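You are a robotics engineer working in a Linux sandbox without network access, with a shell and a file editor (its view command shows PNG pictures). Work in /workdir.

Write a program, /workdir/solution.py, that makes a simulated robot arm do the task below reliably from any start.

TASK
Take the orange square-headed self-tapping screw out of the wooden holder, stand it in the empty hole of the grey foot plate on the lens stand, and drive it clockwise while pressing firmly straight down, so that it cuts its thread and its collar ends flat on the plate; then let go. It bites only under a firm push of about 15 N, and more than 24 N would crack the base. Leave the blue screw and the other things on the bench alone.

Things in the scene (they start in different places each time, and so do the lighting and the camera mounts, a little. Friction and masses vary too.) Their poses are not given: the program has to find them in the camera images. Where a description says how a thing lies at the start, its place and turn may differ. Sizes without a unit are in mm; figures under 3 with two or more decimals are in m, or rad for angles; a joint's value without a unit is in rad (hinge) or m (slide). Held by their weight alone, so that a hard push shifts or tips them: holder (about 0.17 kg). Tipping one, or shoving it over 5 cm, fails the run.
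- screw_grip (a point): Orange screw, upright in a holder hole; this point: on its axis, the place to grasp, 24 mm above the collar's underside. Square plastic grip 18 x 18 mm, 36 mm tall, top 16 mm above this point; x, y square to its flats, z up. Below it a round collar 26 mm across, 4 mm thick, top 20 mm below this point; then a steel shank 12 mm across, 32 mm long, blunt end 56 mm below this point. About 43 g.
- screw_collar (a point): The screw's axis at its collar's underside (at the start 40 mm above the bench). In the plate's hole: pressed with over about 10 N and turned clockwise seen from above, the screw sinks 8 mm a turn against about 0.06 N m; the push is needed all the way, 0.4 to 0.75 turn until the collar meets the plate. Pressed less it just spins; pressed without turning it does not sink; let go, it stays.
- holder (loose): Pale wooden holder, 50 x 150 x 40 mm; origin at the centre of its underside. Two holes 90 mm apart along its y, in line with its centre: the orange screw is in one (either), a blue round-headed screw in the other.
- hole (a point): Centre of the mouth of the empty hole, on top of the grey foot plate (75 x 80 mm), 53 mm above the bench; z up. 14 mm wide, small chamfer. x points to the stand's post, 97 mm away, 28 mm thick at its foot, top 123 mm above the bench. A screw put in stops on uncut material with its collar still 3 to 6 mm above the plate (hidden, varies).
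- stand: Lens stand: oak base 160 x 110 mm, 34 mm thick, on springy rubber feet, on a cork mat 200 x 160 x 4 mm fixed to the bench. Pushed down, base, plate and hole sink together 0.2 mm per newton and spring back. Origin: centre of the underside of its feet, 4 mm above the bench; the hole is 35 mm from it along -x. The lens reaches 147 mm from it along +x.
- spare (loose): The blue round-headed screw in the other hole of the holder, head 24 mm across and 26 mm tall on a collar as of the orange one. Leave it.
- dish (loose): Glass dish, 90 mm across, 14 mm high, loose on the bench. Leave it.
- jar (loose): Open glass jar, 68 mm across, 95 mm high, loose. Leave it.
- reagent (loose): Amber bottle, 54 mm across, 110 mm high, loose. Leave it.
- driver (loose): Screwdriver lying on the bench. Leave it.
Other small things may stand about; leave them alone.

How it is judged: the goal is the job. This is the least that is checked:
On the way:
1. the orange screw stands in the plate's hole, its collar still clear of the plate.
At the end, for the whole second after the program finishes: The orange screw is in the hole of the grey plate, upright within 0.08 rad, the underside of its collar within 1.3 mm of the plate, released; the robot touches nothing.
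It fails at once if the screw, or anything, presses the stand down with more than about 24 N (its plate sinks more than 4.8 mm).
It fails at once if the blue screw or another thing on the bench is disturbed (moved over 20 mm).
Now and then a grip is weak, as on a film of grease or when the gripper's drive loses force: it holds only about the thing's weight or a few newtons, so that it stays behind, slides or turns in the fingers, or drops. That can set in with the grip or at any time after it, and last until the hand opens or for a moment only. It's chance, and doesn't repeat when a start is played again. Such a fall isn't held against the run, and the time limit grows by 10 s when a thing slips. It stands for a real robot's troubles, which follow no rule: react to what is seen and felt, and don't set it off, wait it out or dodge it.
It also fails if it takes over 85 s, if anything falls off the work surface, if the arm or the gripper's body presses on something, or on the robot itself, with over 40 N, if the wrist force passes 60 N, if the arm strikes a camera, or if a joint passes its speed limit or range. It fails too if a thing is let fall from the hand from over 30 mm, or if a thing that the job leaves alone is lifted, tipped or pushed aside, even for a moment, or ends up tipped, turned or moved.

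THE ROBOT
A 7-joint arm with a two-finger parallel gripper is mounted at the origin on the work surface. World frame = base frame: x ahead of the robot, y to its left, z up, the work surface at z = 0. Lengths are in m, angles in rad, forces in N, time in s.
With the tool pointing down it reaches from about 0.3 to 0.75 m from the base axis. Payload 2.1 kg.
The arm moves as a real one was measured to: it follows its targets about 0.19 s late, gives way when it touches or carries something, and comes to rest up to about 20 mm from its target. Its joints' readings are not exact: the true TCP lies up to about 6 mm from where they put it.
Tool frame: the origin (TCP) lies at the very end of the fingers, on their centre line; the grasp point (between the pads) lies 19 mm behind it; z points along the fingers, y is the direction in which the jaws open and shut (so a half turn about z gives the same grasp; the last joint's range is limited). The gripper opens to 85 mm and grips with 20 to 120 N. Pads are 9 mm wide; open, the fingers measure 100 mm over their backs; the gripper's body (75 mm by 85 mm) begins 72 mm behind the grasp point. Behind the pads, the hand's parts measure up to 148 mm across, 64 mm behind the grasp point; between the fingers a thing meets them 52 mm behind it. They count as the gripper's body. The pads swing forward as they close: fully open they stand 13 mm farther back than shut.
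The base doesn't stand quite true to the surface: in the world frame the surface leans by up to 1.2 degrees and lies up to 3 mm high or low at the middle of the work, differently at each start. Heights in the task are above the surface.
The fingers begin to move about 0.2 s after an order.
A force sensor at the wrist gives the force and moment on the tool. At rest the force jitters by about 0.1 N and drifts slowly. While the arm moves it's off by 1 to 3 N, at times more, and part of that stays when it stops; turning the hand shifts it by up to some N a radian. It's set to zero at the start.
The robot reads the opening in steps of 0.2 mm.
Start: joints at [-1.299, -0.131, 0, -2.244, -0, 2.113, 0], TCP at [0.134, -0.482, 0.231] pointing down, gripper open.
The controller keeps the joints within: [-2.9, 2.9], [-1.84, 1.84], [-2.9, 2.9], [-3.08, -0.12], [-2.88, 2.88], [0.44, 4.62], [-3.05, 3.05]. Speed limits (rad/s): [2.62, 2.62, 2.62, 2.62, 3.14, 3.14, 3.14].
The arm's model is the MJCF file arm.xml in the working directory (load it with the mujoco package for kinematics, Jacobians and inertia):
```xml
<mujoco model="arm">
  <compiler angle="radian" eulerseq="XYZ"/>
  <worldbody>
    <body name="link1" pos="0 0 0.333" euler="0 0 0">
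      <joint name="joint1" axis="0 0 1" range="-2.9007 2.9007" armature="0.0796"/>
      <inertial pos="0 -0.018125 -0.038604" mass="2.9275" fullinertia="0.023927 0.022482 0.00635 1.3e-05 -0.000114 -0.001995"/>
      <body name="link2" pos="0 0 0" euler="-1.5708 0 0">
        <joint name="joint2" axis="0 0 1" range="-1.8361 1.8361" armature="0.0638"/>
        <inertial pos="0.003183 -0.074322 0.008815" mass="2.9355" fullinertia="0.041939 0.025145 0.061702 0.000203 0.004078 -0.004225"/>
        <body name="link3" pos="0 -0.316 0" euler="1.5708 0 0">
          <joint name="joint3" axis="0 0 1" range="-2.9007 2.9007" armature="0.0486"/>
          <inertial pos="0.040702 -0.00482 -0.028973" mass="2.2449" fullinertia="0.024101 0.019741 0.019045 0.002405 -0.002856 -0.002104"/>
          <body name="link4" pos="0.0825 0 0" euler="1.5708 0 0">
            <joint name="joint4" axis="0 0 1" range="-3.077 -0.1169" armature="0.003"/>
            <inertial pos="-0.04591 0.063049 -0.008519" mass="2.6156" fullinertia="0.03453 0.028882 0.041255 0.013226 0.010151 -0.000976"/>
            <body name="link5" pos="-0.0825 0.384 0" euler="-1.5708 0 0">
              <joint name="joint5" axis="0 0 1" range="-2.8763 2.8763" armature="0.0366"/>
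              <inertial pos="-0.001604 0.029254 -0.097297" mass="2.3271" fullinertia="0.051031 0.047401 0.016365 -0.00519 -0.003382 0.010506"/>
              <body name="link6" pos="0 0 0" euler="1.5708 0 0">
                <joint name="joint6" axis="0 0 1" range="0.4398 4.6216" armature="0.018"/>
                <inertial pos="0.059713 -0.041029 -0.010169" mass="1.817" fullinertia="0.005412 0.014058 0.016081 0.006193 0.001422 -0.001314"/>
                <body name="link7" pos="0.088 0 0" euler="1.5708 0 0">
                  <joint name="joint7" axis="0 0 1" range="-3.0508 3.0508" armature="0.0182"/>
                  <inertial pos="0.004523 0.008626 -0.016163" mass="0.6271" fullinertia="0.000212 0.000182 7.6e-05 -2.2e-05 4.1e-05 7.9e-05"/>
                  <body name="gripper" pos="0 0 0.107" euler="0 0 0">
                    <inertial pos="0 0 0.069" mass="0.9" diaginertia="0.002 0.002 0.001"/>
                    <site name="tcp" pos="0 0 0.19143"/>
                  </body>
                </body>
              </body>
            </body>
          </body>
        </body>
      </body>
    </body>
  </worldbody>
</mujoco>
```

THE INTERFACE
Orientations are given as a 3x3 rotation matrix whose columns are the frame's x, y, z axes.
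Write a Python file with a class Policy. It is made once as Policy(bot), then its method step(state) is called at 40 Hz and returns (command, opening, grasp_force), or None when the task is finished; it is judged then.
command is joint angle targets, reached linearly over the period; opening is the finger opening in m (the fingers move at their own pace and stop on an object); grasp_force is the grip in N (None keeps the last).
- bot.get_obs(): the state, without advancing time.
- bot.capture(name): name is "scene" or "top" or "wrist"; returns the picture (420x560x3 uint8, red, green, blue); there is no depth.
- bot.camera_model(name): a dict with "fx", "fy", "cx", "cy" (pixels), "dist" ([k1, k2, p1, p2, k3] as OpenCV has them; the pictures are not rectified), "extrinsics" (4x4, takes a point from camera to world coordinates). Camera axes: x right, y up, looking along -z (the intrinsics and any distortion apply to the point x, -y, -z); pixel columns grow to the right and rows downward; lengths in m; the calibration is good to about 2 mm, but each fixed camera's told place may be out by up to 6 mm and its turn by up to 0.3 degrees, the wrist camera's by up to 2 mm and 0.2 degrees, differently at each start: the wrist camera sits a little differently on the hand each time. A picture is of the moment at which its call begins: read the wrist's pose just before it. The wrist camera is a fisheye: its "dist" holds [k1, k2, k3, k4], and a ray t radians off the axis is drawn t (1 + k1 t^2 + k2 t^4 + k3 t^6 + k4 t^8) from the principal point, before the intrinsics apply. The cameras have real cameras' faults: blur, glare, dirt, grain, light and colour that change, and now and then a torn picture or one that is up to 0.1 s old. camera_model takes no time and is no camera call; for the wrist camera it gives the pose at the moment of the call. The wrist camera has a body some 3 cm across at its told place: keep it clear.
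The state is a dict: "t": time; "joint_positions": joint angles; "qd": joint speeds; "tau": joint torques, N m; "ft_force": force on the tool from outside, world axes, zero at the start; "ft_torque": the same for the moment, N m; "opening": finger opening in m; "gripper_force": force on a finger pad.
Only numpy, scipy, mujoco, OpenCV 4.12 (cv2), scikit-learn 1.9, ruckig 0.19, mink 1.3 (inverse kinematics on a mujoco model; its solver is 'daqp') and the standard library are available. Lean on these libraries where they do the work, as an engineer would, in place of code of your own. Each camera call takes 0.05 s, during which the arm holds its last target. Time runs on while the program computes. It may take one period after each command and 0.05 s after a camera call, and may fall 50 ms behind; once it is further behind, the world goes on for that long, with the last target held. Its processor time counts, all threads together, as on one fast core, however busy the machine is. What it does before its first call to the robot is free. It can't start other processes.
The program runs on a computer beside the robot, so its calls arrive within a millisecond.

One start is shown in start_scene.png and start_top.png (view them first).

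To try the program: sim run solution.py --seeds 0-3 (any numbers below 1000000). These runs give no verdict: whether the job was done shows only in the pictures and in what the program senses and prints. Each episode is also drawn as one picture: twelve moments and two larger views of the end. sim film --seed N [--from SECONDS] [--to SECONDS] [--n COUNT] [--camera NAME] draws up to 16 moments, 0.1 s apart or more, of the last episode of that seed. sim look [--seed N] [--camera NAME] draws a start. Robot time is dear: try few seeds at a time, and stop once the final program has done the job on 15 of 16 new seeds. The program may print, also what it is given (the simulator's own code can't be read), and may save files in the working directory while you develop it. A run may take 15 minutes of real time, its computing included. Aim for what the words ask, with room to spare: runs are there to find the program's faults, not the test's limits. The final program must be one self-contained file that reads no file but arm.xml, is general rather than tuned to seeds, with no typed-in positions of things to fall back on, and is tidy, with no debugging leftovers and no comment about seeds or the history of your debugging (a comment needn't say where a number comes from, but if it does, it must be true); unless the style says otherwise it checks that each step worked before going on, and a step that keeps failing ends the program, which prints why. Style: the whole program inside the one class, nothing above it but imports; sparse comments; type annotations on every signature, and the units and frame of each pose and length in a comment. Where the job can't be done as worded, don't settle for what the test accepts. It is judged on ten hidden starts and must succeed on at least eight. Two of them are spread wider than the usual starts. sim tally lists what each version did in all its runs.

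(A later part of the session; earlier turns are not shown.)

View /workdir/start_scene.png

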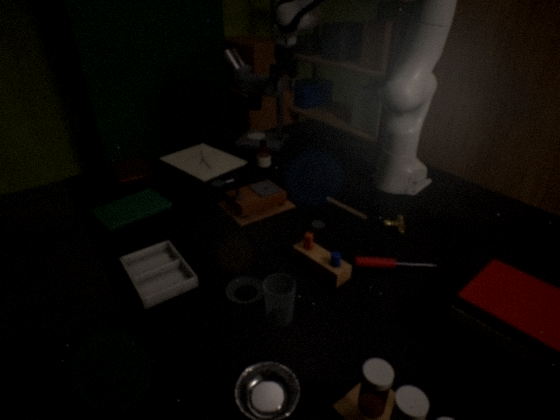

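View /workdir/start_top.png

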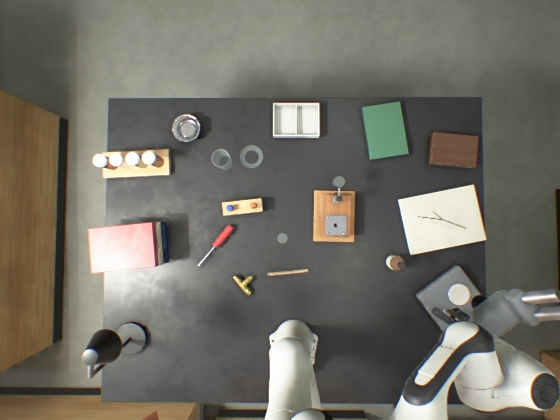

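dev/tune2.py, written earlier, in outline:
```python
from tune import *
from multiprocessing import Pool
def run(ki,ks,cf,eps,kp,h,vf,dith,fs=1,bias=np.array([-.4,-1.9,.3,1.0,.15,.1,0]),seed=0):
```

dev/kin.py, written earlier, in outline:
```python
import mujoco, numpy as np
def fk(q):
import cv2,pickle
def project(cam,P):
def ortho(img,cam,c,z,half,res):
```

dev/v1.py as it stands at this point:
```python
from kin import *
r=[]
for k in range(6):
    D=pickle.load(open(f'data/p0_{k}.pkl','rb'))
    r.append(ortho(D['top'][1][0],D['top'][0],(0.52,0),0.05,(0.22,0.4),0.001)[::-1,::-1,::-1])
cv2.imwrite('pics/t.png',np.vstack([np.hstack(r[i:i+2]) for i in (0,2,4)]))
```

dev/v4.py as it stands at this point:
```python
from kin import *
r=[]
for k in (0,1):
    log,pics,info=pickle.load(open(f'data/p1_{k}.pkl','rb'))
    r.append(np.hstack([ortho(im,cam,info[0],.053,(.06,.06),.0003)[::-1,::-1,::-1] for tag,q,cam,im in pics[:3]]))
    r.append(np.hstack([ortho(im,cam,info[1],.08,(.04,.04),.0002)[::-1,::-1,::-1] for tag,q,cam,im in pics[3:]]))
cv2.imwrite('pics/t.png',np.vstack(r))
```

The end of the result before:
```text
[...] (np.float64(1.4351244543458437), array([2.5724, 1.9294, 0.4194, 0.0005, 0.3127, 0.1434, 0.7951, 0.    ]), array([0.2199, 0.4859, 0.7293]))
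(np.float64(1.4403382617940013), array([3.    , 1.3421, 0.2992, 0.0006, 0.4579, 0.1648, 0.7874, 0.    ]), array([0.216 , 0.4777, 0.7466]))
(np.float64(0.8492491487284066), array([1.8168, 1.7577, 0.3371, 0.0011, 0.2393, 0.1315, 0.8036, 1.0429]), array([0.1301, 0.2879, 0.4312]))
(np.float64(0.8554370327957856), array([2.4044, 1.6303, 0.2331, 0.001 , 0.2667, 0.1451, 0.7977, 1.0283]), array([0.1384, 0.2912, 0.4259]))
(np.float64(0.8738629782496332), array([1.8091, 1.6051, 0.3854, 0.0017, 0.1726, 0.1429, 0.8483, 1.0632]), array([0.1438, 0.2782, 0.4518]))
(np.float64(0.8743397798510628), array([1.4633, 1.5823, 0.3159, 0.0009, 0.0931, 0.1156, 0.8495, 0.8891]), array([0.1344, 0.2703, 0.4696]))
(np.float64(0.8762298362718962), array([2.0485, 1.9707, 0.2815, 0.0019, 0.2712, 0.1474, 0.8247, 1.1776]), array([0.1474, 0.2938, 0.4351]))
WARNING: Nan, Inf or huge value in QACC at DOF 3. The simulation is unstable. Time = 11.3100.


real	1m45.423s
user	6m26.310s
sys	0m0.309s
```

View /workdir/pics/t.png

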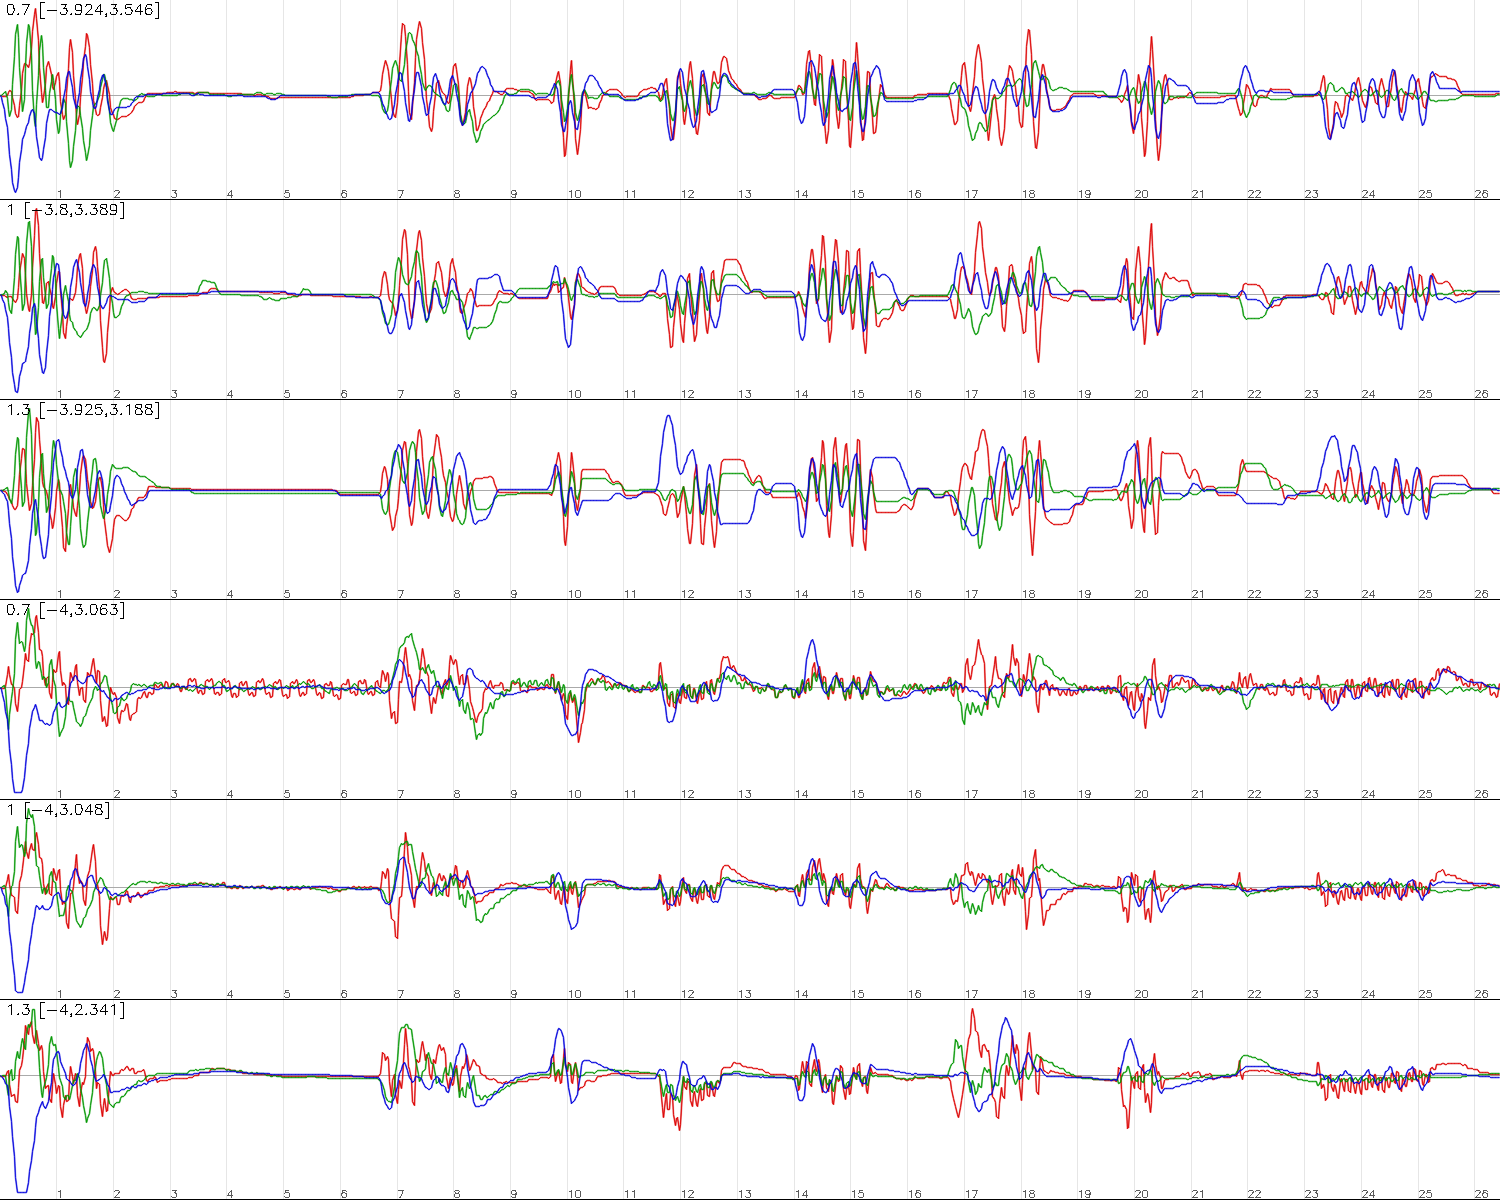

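```bash
cd /workdir; cat > dev/tune3.py <<'E'
from tune2 import *
C=[(2.5,1,0,.002,0,.1,.8,1.1),(3,0,0,.002,0,.1,.8,1.2),(2,1.5,.15,.0015,0,.1,.8,1.1),(2,1.5,0,.001,0,0,.8,1.1),(2,1.5,0,.001,.3,.12,.8,1.1),(2,1.5,0,.001,.5,.15,.8,1.2)]
for c in C: print(cost(c))
plot('pics/t.png',np.arange(len(P))*.025,[(str(c),np.clip(run(*c,1),-4,4)) for c in C])
E
OMP_NUM_THREADS=1 python dev/tune3.py
```

View /workdir/pics/t.png

```text
(np.float64(1.8279215592760312), (2.5, 1, 0, 0.002, 0, 0.1, 0.8, 1.1), array([0.5045, 0.4111, 0.9124]))
(np.float64(2.3654771827192933), (3, 0, 0, 0.002, 0, 0.1, 0.8, 1.2), array([0.6189, 0.7351, 1.0115]))
(np.float64(1.2032380166396814), (2, 1.5, 0.15, 0.0015, 0, 0.1, 0.8, 1.1), array([0.2555, 0.3331, 0.6146]))
(np.float64(4.3112765246867655), (2, 1.5, 0, 0.001, 0, 0, 0.8, 1.1), array([1.6635, 0.7563, 1.8915]))
(np.float64(1.3067675604037965), (2, 1.5, 0, 0.001, 0.3, 0.12, 0.8, 1.1), array([0.333 , 0.3274, 0.6464]))
(np.float64(1.103747459086257), (2, 1.5, 0, 0.001, 0.5, 0.15, 0.8, 1.2), array([0.2407, 0.3543, 0.5088]))
```

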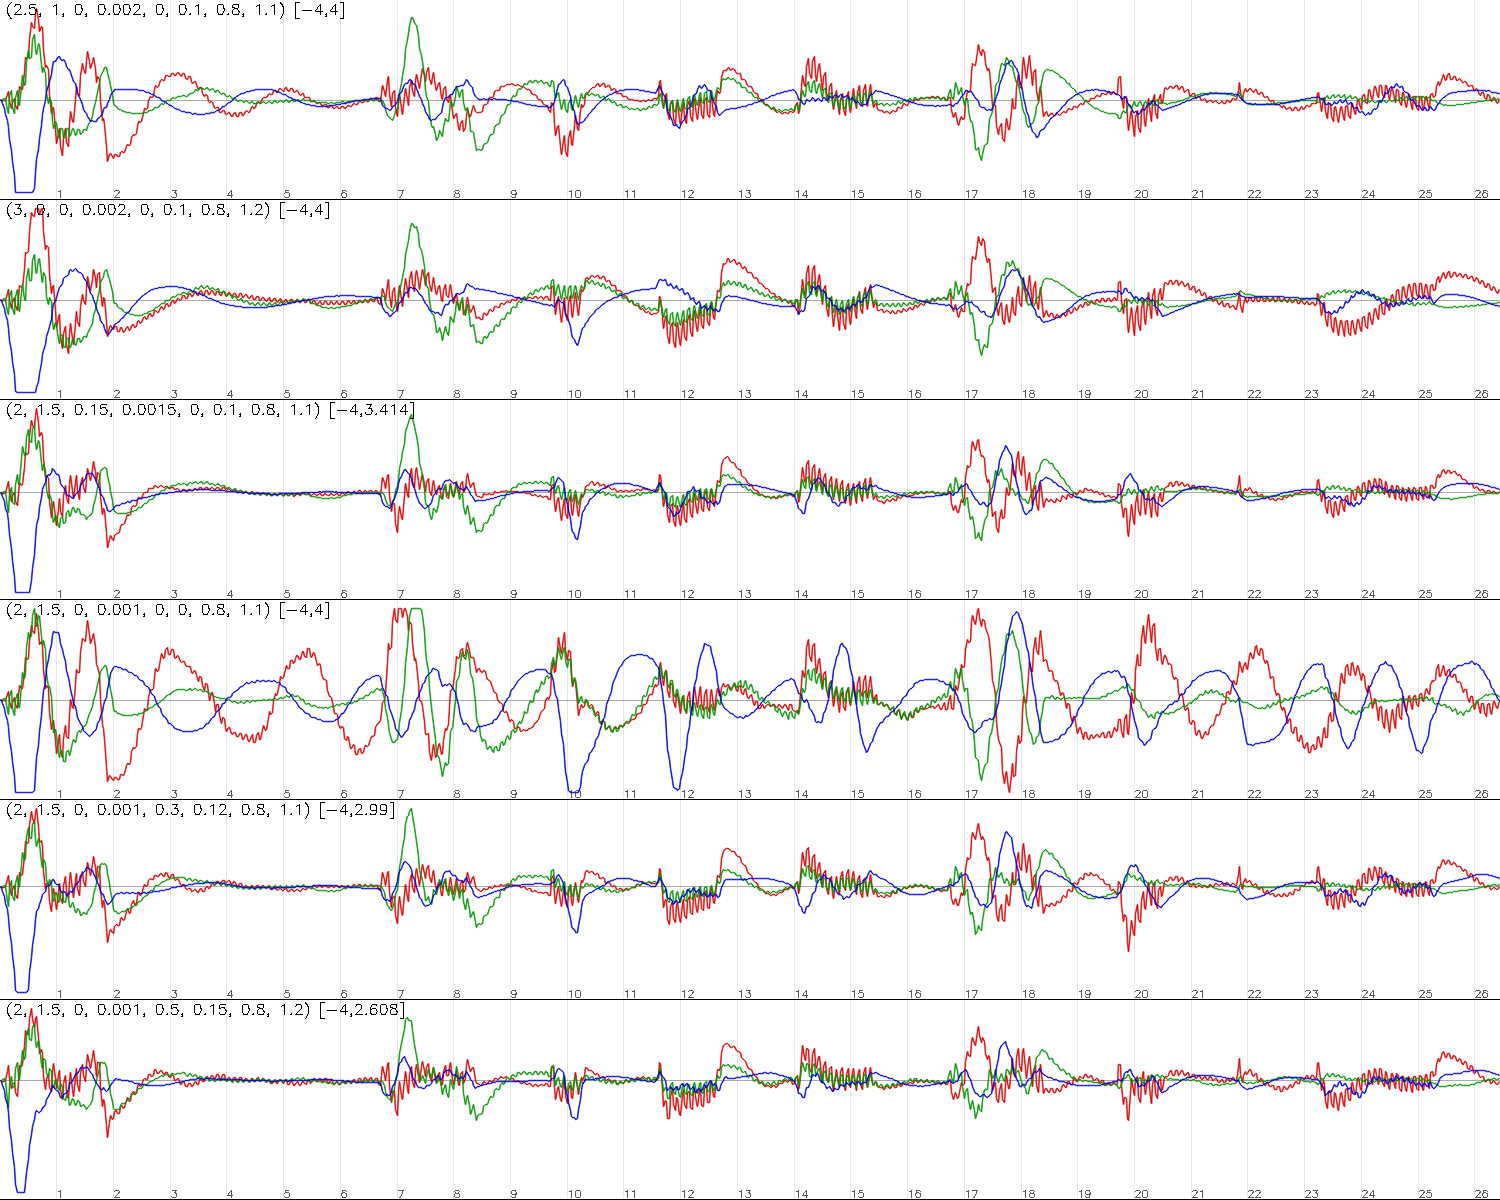

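```bash
cd /workdir; cat > solution.py <<'E'
from collections import deque
from typing import Any, Callable, Generator

import cv2
import mink
import mujoco
import numpy as np
from ruckig import InputParameter, Ruckig, Trajectory
from scipy.optimize import least_squares, minimize
from scipy.spatial.transform import Rotation


class Policy:
    """Fetches the orange screw, stands it in the plate's hole and drives it home.

    Lengths are in m, angles in rad, forces in N, in the world frame unless a comment says otherwise.
    A hand pose is (x, y, z, yaw, pitch): the TCP, the heading of tool x, the tilt about tool y.
    """

    DT = 0.025
    # Impedance of the arm's own controller (joints, then flange) and its joint friction, N m.
    JOINT_K = np.diag([40.0, 30, 50, 25, 35, 25, 10])
    JOINT_D = np.diag([4.0, 6, 5, 5, 3, 2, 1])
    FLANGE_K = np.diag([400.0] * 3 + [15.0] * 3)
    FLANGE_D = np.diag([37.0] * 3 + [2.0] * 3)
    FRICTION = np.array([0.95, 1.3, 0.75, 0.9, 0.45, 0.6, 0.53])

    PLATE_Z, HOLDER_Z = 0.053, 0.040  # m above the bench
    HEAD, SHANK = 0.040, 0.032  # m above and below the collar's underside
    GRASP_Z = 0.011  # m, TCP above the collar's underside
    TRAVEL_Z = 0.14  # m, TCP height that clears everything on the bench
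    WOUND, UNWOUND = -2.7, 2.8  # rad, last joint at the start and end of a stroke
    GRIP, PUSH = 100.0, 15.0  # N

    def __init__(self, bot: Any) -> None:
        self.bot = bot
        self.model = mujoco.MjModel.from_xml_path("arm.xml")
        self.data = mujoco.MjData(self.model)
        self.ik = mink.Configuration(self.model)
        self.tcp_task = mink.FrameTask("tcp", "site", 1.0, 0.5)
        self.elbow_task = mink.PostureTask(self.model, [0, 0, 0.02, 0, 0, 0, 0])
        self.elbow_task.set_target(np.zeros(7))
        self.state: dict = {}
        self.hand = np.eye(4)  # measured tool frame in the world, m
        self.goal = np.zeros(5)  # wanted hand pose
        self.refs: deque = deque(maxlen=6)  # latest joint references, rad
        self.bias = np.zeros(7)  # learnt torque offset, N m
        self.ticks = 0
        self.mode = "track"
        self.push = 0.0  # N, straight down at the TCP
        self.opening = 0.085  # m
        self.cam_shift = np.zeros(3)  # m, tool frame: wrist camera's true place less its told one
        self.hole = np.zeros(3)  # m, world: centre of the hole's mouth
        self.job = self.run()

    def step(self, state: dict) -> tuple[np.ndarray, float, float] | None:
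        self.state = state
        self.hand = self.tool_frame(state["joint_positions"])
        try:
            next(self.job)
        except StopIteration:
            return None
        except RuntimeError as why:
            print(f"Stopped: {why}")
            return None
        return self.servo(), self.opening, self.GRIP

    # Motion

    def tool_frame(self, q: np.ndarray) -> np.ndarray:
        self.data.qpos[:] = q
        mujoco.mj_kinematics(self.model, self.data)
        frame = np.eye(4)
        frame[:3, :3], frame[:3, 3] = self.data.site_xmat[0].reshape(3, 3), self.data.site_xpos[0]
        return frame

    @staticmethod
    def attitude(yaw: float, pitch: float = 0.0) -> np.ndarray:
        return Rotation.from_euler("ZYX", [yaw, pitch, np.pi]).as_matrix()

    @staticmethod
    def yaw_for(place: np.ndarray, last_joint: float) -> float:
        """Yaw of a hand that points down over place (m, world) with its last joint at this angle."""
        return np.arctan2(place[1], place[0]) - last_joint

    def servo(self) -> np.ndarray:
        """Joint targets that make the soft, sticky arm follow the goal.

        Modes: "track" corrects all error, "soft" gives way to contact, "still" rests for a picture.
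        """
        turn = mink.SO3.from_matrix(self.attitude(*self.goal[3:]))
        self.tcp_task.set_target(mink.SE3.from_rotation_and_translation(turn, self.goal[:3]))
        for _ in range(2):
            self.ik.integrate_inplace(mink.solve_ik(self.ik, [self.tcp_task, self.elbow_task], 1.0, "daqp", 1e-8), 1.0)
        self.refs.appendleft(self.ik.q.copy())
        ref, model, data = self.refs, self.model, self.data

        data.qpos[:] = ref[0]
        mujoco.mj_forward(model, data)
        flange, tcp, inertial = np.zeros((6, 7)), np.zeros((3, 7)), np.zeros(7)
        mujoco.mj_jacBody(model, data, flange[:3], flange[3:], model.body("gripper").id)
        mujoco.mj_jacSite(model, data, tcp, None, 0)
        mujoco.mj_mulM(model, data, inertial, (ref[0] - 2 * ref[1] + ref[2]) / self.DT**2)
        stiffness = self.JOINT_K + flange.T @ self.FLANGE_K @ flange
        damping = self.JOINT_D + flange.T @ self.FLANGE_D @ flange
        speed = (ref[0] - ref[1]) / self.DT

        torque = self.bias + inertial + damping @ speed - self.push * tcp[2]
        if self.mode != "still":
            # A 10 Hz dither keeps the joints from sticking.
            self.ticks += 1
            torque += self.FRICTION * (1.05 if self.ticks % 4 < 2 else -1.05)
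        if self.mode == "track":
            # Commands act four periods late, so the arm is compared with the reference of then.
            error = ref[4] - self.state["joint_positions"]
            ahead = error + 0.135 * ((ref[3] - ref[5]) / (2 * self.DT) - self.state["qd"])
            side = self.FRICTION * np.tanh(ahead / 0.0013)
            self.bias += self.DT * (2 * stiffness @ np.clip(error, -0.01, 0.01) + 1.5 * side)
            torque += 0.28 * side + 0.25 * stiffness @ np.clip(ahead, -0.02, 0.02)
        torque += 0.8 * self.FRICTION * np.tanh(speed / (0.003 if self.mode == "track" else 0.02))
        command = ref[0] + np.linalg.solve(stiffness, torque)
        return np.clip(command, model.jnt_range[:, 0] + 0.01, model.jnt_range[:, 1] - 0.01)

    def wait(self, seconds: float) -> Generator:
        for _ in range(round(seconds / self.DT)):
            yield

    def move(self, place: np.ndarray, yaw: float | None = None, pitch: float = 0.0, speed: float = 0.35,
             until: Callable[[], bool] | None = None) -> Generator:
        """Takes the TCP to place (m, world) at up to speed (m/s); returns whether `until` cut that short."""
        target = np.r_[place, self.goal[3] if yaw is None else yaw, pitch]
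        span = np.abs(target - self.goal) + 1e-9
        plan, path = InputParameter(1), Trajectory(1)
        plan.current_position, plan.target_position = [0.0], [1.0]
        plan.max_velocity = [np.min([speed, speed, speed, 1.9, 0.8] / span)]
        plan.max_acceleration = [np.min([0.8, 0.8, 0.8, 5.0, 2.0] / span)]
        plan.max_jerk = [np.min([5.0, 5.0, 5.0, 30.0, 12.0] / span)]
        start = self.goal.copy()
        if span.max() > 1e-5:
            Ruckig(1).calculate(plan, path)
            for t in np.arange(self.DT, path.duration + self.DT, self.DT):
                if until and until():
                    return True
                self.goal = start + (target - start) * path.at_time(min(t, path.duration))[0][0]
                yield
        return False

    def settle(self, tolerance: float = 0.0004) -> Generator:
        """Waits until the TCP stays within tolerance (m) of the goal."""
        good = 0
        for _ in range(80):
            good = good + 1 if np.linalg.norm(self.hand[:3, 3] - self.goal[:3]) < tolerance else 0
            if good >= 6:
                return
            yield

    # Vision

    def project(self, cam: dict, points: np.ndarray) -> np.ndarray:
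        """Pixels of points (m, world)."""
        frame, k = cam["extrinsics"], cam["dist"]
        x, y, z = np.moveaxis((points - frame[:3, 3]) @ frame[:3, :3] * [1, -1, -1], -1, 0)
        radius = np.hypot(x, y) + 1e-12
        if len(k) == 4:
            angle = np.arctan2(radius, z)
            scale = angle * np.polyval([k[3], k[2], k[1], k[0], 1], angle**2) / radius
        else:
            scale = np.polyval([k[4], k[1], k[0], 1], (radius / z) ** 2) / z
        return np.stack([cam["fx"] * x * scale + cam["cx"], cam["fy"] * y * scale + cam["cy"]], -1)

    def picture(self, name: str) -> np.ndarray:
        """Median of three frames, against grain and torn frames."""
        a, b, c = (self.bot.capture(name) for _ in range(3))
        return np.maximum(np.minimum(a, b), np.minimum(np.maximum(a, b), c))

    def plan_view(self, image: np.ndarray, cam: dict, centre: np.ndarray, cells: int, cell: float) -> np.ndarray:
        """The picture laid on the level plane through centre (m, world); rows along x, columns along y."""
        ticks = np.arange(-cells, cells + 1) * cell
        grid = np.stack(np.meshgrid(ticks, ticks, [0.0], indexing="ij"), -1)[:, :, 0] + centre
        return cv2.remap(image, self.project(cam, grid).astype(np.float32), None, cv2.INTER_LINEAR,
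                         borderMode=cv2.BORDER_REPLICATE)

    @staticmethod
    def tints(image: np.ndarray) -> np.ndarray:
        red, green, blue = np.moveaxis(image.astype(np.float32), -1, 0)
        total = red + green + blue + 40
        return np.dstack([3 * (red - blue) / total, 3 * (red - green) / total, 0.35 * np.log(total)])

    def survey(self) -> list[np.ndarray]:
        """Rough (x, y, z, yaw), m and rad in the world, of the plate's hole and of the orange screw's hole."""
        # Sketches as (x, half length, half width or 0 for a disc, colour), m, along each thing's own x.
        stand = [(0.035, 0.096, 0.077, (165, 115, 75)), (0, 0.0375, 0.04, (140, 145, 150)),
                 (0, 0.007, 0, (40, 30, 25)), (0.097, 0.014, 0, (110, 110, 110))]
        holder = [(0.045, 0.075, 0.025, (215, 185, 135)), (0, 0.012, 0, (210, 115, 60)),
                  (0.09, 0.012, 0, (65, 80, 170))]
        cell, cells, centre = 0.004, 135, np.array([0.5, 0, 0.05])  # m, world: the area within reach
        bench = self.tints(self.plan_view(self.picture("top"), self.bot.camera_model("top"), centre, cells, cell))
        found = []
        for parts, z in ((stand, self.PLATE_Z), (holder, self.HOLDER_Z)):
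            middle, length, width, _ = parts[0]
            rows, cols = int(length / cell) + 4, int(width / cell) + 4
            x, y = np.mgrid[-rows:rows + 1, -cols:cols + 1] * cell
            sketch = np.full(x.shape + (3,), 60, np.float32)
            for at, a, b, colour in parts:
                u = x + middle - at
                sketch[(abs(u) < a) & (abs(y) < b) if b else np.hypot(u, y) < a] = colour
            sketch = self.tints(cv2.GaussianBlur(sketch, (0, 0), 0.7))
            best = (0.0, None)
            for yaw in np.radians(np.arange(-180, 180, 7.5)):
                warp = cv2.getRotationMatrix2D((cells, cells), -np.degrees(yaw), 1)
                match = cv2.matchTemplate(cv2.warpAffine(bench, warp, bench.shape[:2], borderMode=cv2.BORDER_REPLICATE),
                                          sketch, cv2.TM_CCOEFF_NORMED)
                _, score, _, (col, row) = cv2.minMaxLoc(match)
                if score > best[0]:
                    offset = np.array([row + rows - cells - middle / cell, col + cols - cells, 0]) * cell
                    best = score, np.r_[(centre + Rotation.from_euler("z", yaw).apply(offset))[:2], z, yaw]
            self.note("survey", best)
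            if best[0] < 0.5:
                return []
            found.append(best[1])
        return found

    def look(self) -> Generator:
        """A wrist view from a standstill: the picture, its camera, the hand's frame and the edge strengths."""
        self.mode = "still"
        yield from self.wait(0.25)
        cam, hand = dict(self.bot.camera_model("wrist")), self.hand.copy()
        image = self.picture("wrist")
        self.mode = "track"
        return self.make_view(image, cam, hand)

    def make_view(self, image: np.ndarray, cam: dict, hand: np.ndarray) -> dict:
        cam["extrinsics"] = np.array(cam["extrinsics"])
        cam["extrinsics"][:3, 3] += hand[:3, :3] @ self.cam_shift
        fine = cv2.GaussianBlur(cv2.resize(image.astype(np.float32), None, fx=2, fy=2, interpolation=cv2.INTER_CUBIC),
                                (0, 0), 1.2)
        du, dv = cv2.Sobel(fine, -1, 1, 0, scale=0.25), cv2.Sobel(fine, -1, 0, 1, scale=0.25)
        edges = cv2.merge([cv2.transform(product, np.ones((1, 3))) for product in (du * du, du * dv, dv * dv)])
        return {"image": image, "cam": cam, "hand": hand, "edges": edges}

    def edge_score(self, view: dict, points: np.ndarray, tangents: np.ndarray) -> np.ndarray:
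        """How strongly (0 to 1) the view shows an edge at each point (m, world) along its tangent."""
        pixels = self.project(view["cam"], points)
        du, dv = np.moveaxis(self.project(view["cam"], points + 0.001 * tangents) - pixels, -1, 0)
        uu, uv, vv = np.moveaxis(cv2.remap(view["edges"], (2 * pixels + 0.5).astype(np.float32), None,
                                           cv2.INTER_LINEAR), -1, 0)
        across = (uu * dv**2 - 2 * uv * du * dv + vv * du**2) / (du**2 + dv**2 + 1e-12)
        strength = np.sqrt(np.maximum(2 * across - uu - vv, 0))
        return strength / (strength + 20)

    @staticmethod
    def rectangle(a: float, b: float, count: int, x: float = 0.0, z: float = 0.0) -> np.ndarray:
        """Rows of (point, tangent), m in a thing's own frame, round a level rectangle of half sides a and b."""
        steps = np.linspace(-0.85, 0.85, count)
        return np.array([row for s in steps for side in (-1, 1) for row in
                         ([x + s * a, side * b, z, 1, 0, 0], [x + side * a, s * b, z, 0, 1, 0])])

    @staticmethod
    def circle(radius: float, angles: np.ndarray, x: float = 0.0, z: float = 0.0) -> np.ndarray:
        """Rows of (point, tangent), m in a thing's own frame, on a level circle."""
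        return np.array([[x + radius * np.cos(a), radius * np.sin(a), z, -np.sin(a), np.cos(a), 0] for a in angles])

    def outline_score(self, view: dict, outline: np.ndarray, poses: np.ndarray) -> np.ndarray:
        """Mean edge score of an outline at each of the poses (x, y, z, yaw; m and rad, world)."""
        turns = Rotation.from_rotvec(poses[:, 3:] * [0, 0, 1]).as_matrix().transpose(0, 2, 1)
        return self.edge_score(view, outline[:, :3] @ turns + poses[:, None, :3], outline[:, 3:] @ turns).mean(-1)

    @staticmethod
    def best_fit(score: Callable[[np.ndarray], np.ndarray], guess: np.ndarray, reach: list[float],
                 steps: list[float]) -> tuple[np.ndarray, float]:
        """Maximises score on a grid within reach of the guess, then between the grid's points."""
        axes = [np.arange(-round(r / s), round(r / s) + 1) * s for r, s in zip(reach, steps)]
        grid = guess + np.stack(np.meshgrid(*axes), -1).reshape(-1, len(guess))
        start = grid[np.argmax(score(grid))]
        size = len(guess)
        result = minimize(lambda u: -score((start + u * steps)[None])[0], np.zeros(size), method="Nelder-Mead",
                          options={"initial_simplex": np.vstack([np.zeros(size), 0.6 * np.eye(size)]), "xatol": 0.03})
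        return start + result.x * steps, -result.fun

    def sight(self, view: dict, outline: np.ndarray, guess: np.ndarray, reach: float) -> tuple[np.ndarray, float]:
        """Pose (x, y, z, yaw; m and rad, world) and score of an outline within reach (m) of the guess."""
        rough, _ = self.best_fit(lambda p: self.outline_score(view, outline[::3], p), guess,
                                 [reach, reach, 0, 0.09], [0.0015, 0.0015, 0.005, 0.03])
        return self.best_fit(lambda p: self.outline_score(view, outline, p), rough,
                             [0.001, 0.001, 0.004, 0], [0.001, 0.001, 0.004, 0.02])

    @staticmethod
    def triangulate(views: list[dict], poses: list[np.ndarray], slack: float) -> tuple[np.ndarray, np.ndarray, float]:
        """Point (m, world) on all lines of sight, camera shift (m, tool; expected size slack) and the worst miss (m)."""
        def misses(unknown: np.ndarray) -> np.ndarray:
            rows = [unknown[3:] * 0.0002 / slack]
            for view, pose in zip(views, poses):
                ray = pose[:3] - view["cam"]["extrinsics"][:3, 3]
                ray /= np.linalg.norm(ray)
                gap = unknown[:3] - view["hand"][:3, :2] @ unknown[3:] - pose[:3]
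                rows += [gap - 0.92 * (gap @ ray) * ray]
            return np.concatenate(rows) * 1000

        result = least_squares(misses, np.r_[poses[0][:3], 0, 0], x_scale=0.001)
        return result.x[:3], np.r_[result.x[3:], 0], np.abs(result.fun[2:]).max() / 1000

    def screw_score(self, view: dict, poses: np.ndarray) -> np.ndarray:
        """Edge score of an upright screw at poses (x, y, z of the collar's underside, yaw; m and rad, world)."""
        toward = view["cam"]["extrinsics"][:2, 3] - poses[:, :2].mean(0)
        bearing = np.arctan2(toward[1], toward[0])
        rim = self.circle(0.013, bearing + np.linspace(-1.5, 1.5, 12), z=0.001)
        # The two upright edges in silhouette belong to the corners that lie most across the line of sight.
        across = poses.copy()
        across[:, 3] += np.round((bearing + np.pi / 4 - poses[:, 3]) / (np.pi / 2)) * np.pi / 2
        flanks = np.array([[s * 0.009, s * 0.009, z, 0, 0, 1] for s in (-1, 1) for z in np.linspace(0.016, 0.036, 4)])
        return (0.6 * self.outline_score(view, self.rectangle(0.009, 0.009, 6, z=self.HEAD), poses)
                + 0.15 * self.outline_score(view, flanks, across)
                + 0.25 * self.outline_score(view, rim, poses * [1, 1, 1, 0]))

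    def view_from(self, spot: np.ndarray, yaw: float, z: float) -> Generator:
        """Looks with the wrist camera over spot (m, world) and the TCP at height z (m)."""
        mount = np.linalg.solve(self.tool_frame(self.bot.get_obs()["joint_positions"]),
                                self.bot.camera_model("wrist")["extrinsics"])[:3, 3]  # m, tool frame
        yield from self.move(np.r_[spot[:2] - (self.attitude(yaw) @ mount)[:2], z], yaw)
        yield from self.wait(0.15)
        return (yield from self.look())

    def note(self, *what: Any) -> None:
        pass

    # Task

    def measure_hole(self, guess: np.ndarray) -> Generator:
        """Finds the hole; views half a turn apart also show where the camera sits on the hand."""
        outline = np.vstack([self.rectangle(0.0375, 0.04, 20), self.circle(0.0072, np.arange(16) * np.pi / 8)])
        yaw = self.yaw_for(guess, self.WOUND + 0.3)
        for _ in range(2):
            views, poses = [], []
            for heading, aside in ((yaw - np.pi, 0.0), (yaw, 0.0), (yaw, 0.07)):
                spot = guess[:2] + [0, aside]
                views.append((yield from self.view_from(spot, heading, self.TRAVEL_Z)))
                pose, score = self.sight(views[-1], outline, guess, 0.006 if poses else 0.018)
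                self.note("plate", pose, score)
                poses.append(pose)
                guess = np.r_[pose[:2], guess[2], pose[3]]
            self.hole, shift, miss = self.triangulate(views, poses, 0.002)
            self.note("hole", self.hole, shift, miss)
            if miss < 0.001 and np.linalg.norm(shift) < 0.005:
                self.cam_shift += shift
                return
        raise RuntimeError("the wrist views of the plate do not agree")

    def measure_screw(self, guess: np.ndarray) -> Generator:
        """Pose (x, y, z of the collar's underside, yaw; m and rad, world) of the screw in the holder."""
        outline = self.rectangle(0.075, 0.025, 20, x=0.045)
        middle = guess[:2] + 0.045 * np.array([np.cos(guess[3]), np.sin(guess[3])])
        yaw = self.yaw_for(guess, -np.pi / 2)
        aside = self.attitude(yaw)[:2, 1] * 0.07
        views, poses = [], []
        for spot in (middle - aside, middle + aside):
            views.append((yield from self.view_from(spot, yaw, self.TRAVEL_Z)))
            pose, score = self.sight(views[-1], outline, guess, 0.018)
            self.note("holder", pose, score)
            poses.append(pose)
        seat, _, miss = self.triangulate(views, poses, 0.0002)
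        self.note("seat", seat, miss)
        yield from self.move(seat + [0, 0, 0.065], yaw)
        views.append((yield from self.look()))
        pose, score = self.best_fit(lambda p: np.mean([self.screw_score(v, p) for v in views], 0), np.r_[seat, 0],
                                    [0.001, 0.001, 0.002, np.pi / 4], [0.001, 0.001, 0.002, 0.07])
        self.note("screw", pose, score)
        return pose

    def run(self) -> Generator:
        q = self.state["joint_positions"]
        self.ik.update(q)
        self.refs.extend([q.copy()] * 6)
        self.goal = np.r_[self.hand[:3, 3], q[0] - q[6], 0]
        stand, holder = self.survey()
        yield from self.move(np.r_[0.75 * stand[:2] + 0.25 * self.goal[:2], 0.19], self.yaw_for(stand, 0.6))
        yield from self.measure_hole(stand)
        screw = yield from self.measure_screw(holder)
        yaw = screw[3] + np.round((self.yaw_for(screw, -1.9) - screw[3]) / (np.pi / 2)) * np.pi / 2
        self.opening = 0.045
        yield from self.move(screw[:3] + [0, 0, 0.05], yaw)
        yield from self.settle(0.001)
        yield from self.move(screw[:3] + [0, 0, self.GRASP_Z], speed=0.06)
        yield from self.settle()
        self.mode = "soft"
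        self.opening = 0.0
        yield from self.wait(1.0)
        self.note("grasp", self.state["opening"], self.hand[:3, 3] - self.goal[:3])
        yield from self.look()
        yield from self.move(screw[:3] + [0, 0, 0.06], speed=0.06)
        yield from self.move(np.r_[screw[:2], 0.15])
        yield from self.look()
        yield from self.move(np.r_[self.hole[:2], 0.15], self.yaw_for(self.hole, self.WOUND))
        yield from self.move(self.hole + [0, 0, self.SHANK + self.GRASP_Z + 0.006])
        yield from self.look()
        yield from self.settle()
        tare = self.state["ft_force"][2]
        self.note("insert")
        touch = lambda: self.state["ft_force"][2] - tare > 5
        yield from self.move(self.hole + [0, 0, self.GRASP_Z - 0.005], speed=0.015, until=touch)
        self.note("touch", self.hand[:3, 3] - self.hole)
        if self.hand[2, 3] - self.hole[2] < self.GRASP_Z + 0.015:
            self.mode = "soft"
            self.goal[2] = self.hand[2, 3]
            moment = self.state["ft_torque"][2]
            for i in range(400):
                self.push = min(self.push + self.DT * 1.5 * (self.PUSH - self.state["ft_force"][2] + tare), 21)
                self.goal[2] += 0.05 * (self.hand[2, 3] - self.goal[2])
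                if i > 70:
                    self.goal[3] -= self.DT * min(0.8, (i - 70) * 0.05)
                if self.state["joint_positions"][6] > self.UNWOUND or abs(self.state["ft_torque"][2] - moment) > 0.5:
                    break
                yield
            self.note("end", self.hand[:3, 3] - self.hole)
            for i in range(40):
                self.push *= 0.9
                yield
            self.push = 0
            yield from self.look()
            self.opening = 0.045
            yield from self.wait(0.8)
            yield from self.move(self.goal[:3] + [0, 0, 0.06])
            yield from self.look()
E
cat > dev/mk.sh <<'E'
#!/bin/bash
# builds dev/logged.py = solution + logging subclass
cd /workdir
cat solution.py > dev/logged.py
cat >> dev/logged.py <<'P'

import pickle, os, time
Base = Policy
class Policy(Base):
    def __init__(s, bot):
        super().__init__(bot); s.log=[]; s.pics=[]; s.notes=[]; np.set_printoptions(precision=4,suppress=True,linewidth=200)
    def note(s,*a):
        print(f"{s.state['t']:.1f}",*[round(x,4) if isinstance(x,float) else x for x in a]); s.notes.append((s.state['t'],a))
    def make_view(s,image,cam,hand):
        v=super().make_view(image,cam,hand); s.pics.append((s.state['t'],image,v['cam'],hand)); return v
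    def step(s,st):
        try: r=super().step(st)
        except Exception:
            import traceback; print(traceback.format_exc()); r=None
        s.log.append(dict(st,goal=s.goal.copy(),hand=s.hand.copy(),push=s.push,mode=s.mode,bias=s.bias.copy()))
        if r is None or st['t']>84 and not hasattr(s,'saved'):
            s.saved=1; name=f'data/r_{int(time.time()*10)%10**7}_{os.getpid()}.pkl'; pickle.dump((s.log,s.pics,s.notes,s.hole),open(name,'wb')); print(name)
        return r
P
E
chmod +x dev/mk.sh; dev/mk.sh
cat > dev/t1.py <<'E'
from kin import *
import sys,time; sys.path.insert(0,'/workdir')
from solution import Policy
class B:
    def capture(s,n): return s.D[n][1][0]
    def camera_model(s,n): return s.D[n][0]
b=B(); p=Policy(b); p.note=print
for k in range(6):
    b.D=pickle.load(open(f'data/p0_{k}.pkl','rb')); t=time.process_time(); p.survey(); print(time.process_time()-t)
for k in (0,1):
    log,pics,info=pickle.load(open(f'data/p1_{k}.pkl','rb'))
    V=[p.make_view(im,cam,fk(q)) for _,q,cam,im in pics]
    o=np.vstack([p.rectangle(0.0375, 0.04, 20), p.circle(0.0072, np.arange(16) * np.pi / 8)]); t=time.process_time()
    R=[p.sight(v,o,np.r_[info[0][:2],.053,info[0][2]],.018) for v in V[:3]]; print(R,time.process_time()-t); print(p.triangulate(V[:3],[r[0] for r in R],.002))
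    R=[p.sight(v,p.rectangle(0.075, 0.025, 20, x=0.045),np.r_[info[1][:2],.04,info[1][2]],.018) for v in V[3:]]; print(R); seat,sh,ms=p.triangulate(V[3:],[r[0] for r in R],.002); print(seat,sh,ms); t=time.process_time()
    print(p.best_fit(lambda x: np.mean([p.screw_score(v, x) for v in V[3:]], 0), np.r_[seat, 0],[0.001, 0.001, 0.002, np.pi / 4], [0.001, 0.001, 0.002, 0.07]),time.process_time()-t)
E
OMP_NUM_THREADS=1 python dev/t1.py
```

```text
survey (0.8780625462532043, array([ 0.5334, -0.0788,  0.053 , -0.3927]))
survey (0.860012412071228, array([ 0.6177,  0.2195,  0.04  , -1.7017]))
0.852423111
survey (0.8661680221557617, array([ 0.5595, -0.1935,  0.053 , -0.3927]))
survey (0.9010617733001709, array([ 0.5011,  0.2674,  0.04  , -1.4399]))
0.852219681
survey (0.8775318264961243, array([ 0.5988, -0.1106,  0.053 ,  0.3927]))
survey (0.8892536759376526, array([0.5654, 0.1512, 0.04  , 1.309 ]))
0.85183773
survey (0.8769160509109497, array([ 0.527 , -0.1054,  0.053 ,  0.1309]))
survey (0.7149119973182678, array([ 0.4017,  0.2866,  0.04  , -1.4399]))
0.8892955679999996
survey (0.8822961449623108, array([ 0.4843, -0.145 ,  0.053 , -0.3927]))
survey (0.8869345188140869, array([0.4544, 0.1624, 0.04  , 1.7017]))
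0.8953176270000003
survey (0.8400393724441528, array([ 0.4826, -0.2317,  0.053 , -0.1309]))
survey (0.9107840061187744, array([ 0.4016,  0.251 ,  0.04  , -1.8326]))
0.8878269659999996
[(array([ 0.5619, -0.2051,  0.0571,  5.8486]), np.float64(0.7964482838167433)), (array([ 0.562 , -0.2052,  0.0572,  5.8504]), np.float64(0.7998871253646985)), (array([ 0.5596, -0.2047,  0.0578,  5.8529]), np.float64(0.8051843869869945))] 0.07627022600000011
(array([ 0.5607, -0.2049,  0.0574]), array([-0.0009,  0.0008,  0.    ]), np.float64(7.120190703972435e-05))
[(array([0.5012, 0.2648, 0.0506, 4.8069]), np.float64(0.7684459774776109)), (array([0.5027, 0.2649, 0.0498, 4.8042]), np.float64(0.8098064292731522)), (array([0.5017, 0.2773, 0.0428, 4.813 ]), np.float64(0.5577299020592239))]
[0.5036 0.2699 0.0595] [ 0.0077 -0.0003  0.    ] 0.003972119642642893
(array([0.5025, 0.2635, 0.0583, 0.3732]), np.float64(0.31476476537475745)) 0.11378217499999987
[(array([ 0.6098, -0.1317,  0.0543,  0.4084]), np.float64(0.6881513437925585)), (array([ 0.6098, -0.1318,  0.0543,  0.407 ]), np.float64(0.6985341434431648)), (array([ 0.6099, -0.1286,  0.0542,  0.4054]), np.float64(0.6691448704143347))] 0.07245438999999987
(array([ 0.6098, -0.1302,  0.0545]), array([-0.0011, -0.001 ,  0.    ]), np.float64(3.227219121196311e-05))
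[(array([0.574 , 0.1418, 0.0429, 1.2965]), np.float64(0.8057979764196042)), (array([0.5758, 0.1392, 0.0393, 1.3007]), np.float64(0.6534810573633151)), (array([0.5725, 0.1388, 0.042 , 1.3003]), np.float64(0.8065005535706067))]
[0.5733 0.1403 0.0417] [-0.0015 -0.0012  0.    ] 0.0002470687170321782
(array([ 0.5744,  0.1405,  0.0438, -0.2034]), np.float64(0.4911998058139047)) 0.06100852400000001
```

```bash
cd /workdir; python - <<'E'
s=open('solution.py').read()
s=s.replace("[reach, reach, 0, 0.09], [0.0015, 0.0015, 0.005, 0.03])","[reach, reach, 0.007, 0.12], [0.002, 0.002, 0.007, 0.04])")
s=s.replace("[0.001, 0.001, 0.004, 0], [0.001, 0.001, 0.004, 0.02])","[0.003, 0.003, 0.008, 0.02], [0.001, 0.001, 0.004, 0.02])")
s=s.replace("0.006 if poses else 0.018","0.008 if poses else 0.032").replace("outline, guess, 0.018)","outline, guess, 0.024)")
s=s.replace("        screw = yield from self.measure_screw(holder)","        holder[:3] += self.hole - stand[:3]\n        screw = yield from self.measure_screw(holder)")
open('solution.py','w').write(s)
E
dev/mk.sh; sim run dev/logged.py --seeds 0-1
cat > dev/show.py <<'E'
from kin import *
import sys
log,pics,notes,hole=pickle.load(open(sys.argv[1],'rb'))
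t0=float(sys.argv[2]) if len(sys.argv)>2 else 0; t1=float(sys.argv[3]) if len(sys.argv)>3 else 1e9
log=[l for l in log if t0<=l['t']<=t1]
A=lambda n:np.array([l[n] for l in log]); t=A('t'); x=A('hand')[:,:3,3]; g=A('goal')
plot('pics/t.png',t,[('x-goal',np.clip((x-np.roll(g[:,:3],4,0))*1e3,-4,4)),('z-hole',np.clip(x[:,2]-hole[2],-1,.06)*1e3),('Fz push',np.c_[A('ft_force')[:,2],A('push')]),('Mz tau7',np.c_[A('ft_torque')[:,2],A('tau')[:,6]*.3]),('q7',A('joint_positions')[:,6]),('opening',np.clip(A('opening'),0,.022)*1e3),('gripF',A('gripper_force')),('Fxy',A('ft_force')[:,:2])],H=160)
ims=[cv2.putText(cv2.resize(im[90:310,160:380,::-1],(440,440),interpolation=cv2.INTER_CUBIC),f'{tt:.1f}',(5,20),0,.7,(0,0,255),2) for tt,im,cam,h in pics if t0<=tt<=t1]
while len(ims)%4 or not ims: ims.append(np.zeros((440,440,3),np.uint8))
cv2.imwrite('pics/u.png',np.vstack([np.hstack(ims[i:i+4]) for i in range(0,len(ims),4)]))
E
```

```text
seed 0: ran (39.01 s, 1.61 s of it while the program computed)
  peaks (forces smoothed over 0.04 s; joint_speed as a share of its limit): {'wrist_N': 14.88, 'joint_speed': 0.62}
  printed:
    0.0 survey (0.8661680221557617, array([ 0.5595, -0.1935,  0.053 , -0.3927]))
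    0.0 survey (0.9008653163909912, array([ 0.5011,  0.2674,  0.04  , -1.4399]))
    4.3 plate [ 0.5613 -0.2068  0.0567 -0.4352] 0.8173
    7.3 plate [ 0.5599 -0.204   0.0587 -0.4334] 0.7863
    8.7 plate [ 0.5606 -0.2025  0.0595 -0.436 ] 0.7662
    8.7 hole [ 0.5608 -0.2053  0.0557] [-0.0016 -0.0003  0.    ] 0.0003
    10.7 holder [ 0.5007  0.2632  0.0517 -1.4788] 0.7785
    12.3 holder [ 0.5024  0.2629  0.0502 -1.4758] 0.8224
    12.3 seat [0.5016 0.2635 0.0488] 0.0006
    13.3 screw [ 0.5012  0.2628  0.0495 -0.4865] 0.3734
    17.1 grasp 0.0143 [ 0.0001 -0.      0.0008]
    23.0 insert
    25.4 touch [ 0.0004 -0.0002  0.0163]
    34.4 end [0.0009 0.0005 0.0101]
    data/r_2144861_5933.pkl
seed 1: ran (38.71 s, 1.58 s of it while the program computed)
  peaks (forces smoothed over 0.04 s; joint_speed as a share of its limit): {'wrist_N': 15.75, 'joint_speed': 0.67}
  printed:
    0.0 survey (0.8782855868339539, array([ 0.5988, -0.1106,  0.053 ,  0.3927]))
    0.0 survey (0.8924955725669861, array([0.5654, 0.1512, 0.04  , 1.309 ]))
    4.5 plate [ 0.6092 -0.1327  0.054   0.4041] 0.6954
    7.4 plate [ 0.6103 -0.1287  0.0548  0.4037] 0.6795
    8.8 plate [ 0.611  -0.1282  0.0551  0.4057] 0.6872
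    8.8 hole [ 0.6099 -0.1306  0.0539] [-0.0012 -0.0018  0.    ] 0.0004
    10.6 holder [0.5734 0.1406 0.0423 1.3011] 0.8139
    12.2 holder [0.5732 0.1395 0.0425 1.2931] 0.7536
    12.2 seat [0.5733 0.1402 0.0431] 0.0005
    13.5 screw [ 0.5735  0.1402  0.0421 -0.1409] 0.4883
    17.3 grasp 0.0144 [-0.0001  0.0003  0.0008]
    22.6 insert
    25.1 touch [ 0.0005 -0.0002  0.0156]
    34.1 end [0.0009 0.0005 0.0094]
    data/r_2144872_5932.pkl
seed 0 drawn, picture: /workdir/pics/film_10_0.png
seed 1 drawn, picture: /workdir/pics/film_10_1.png
2 run
```

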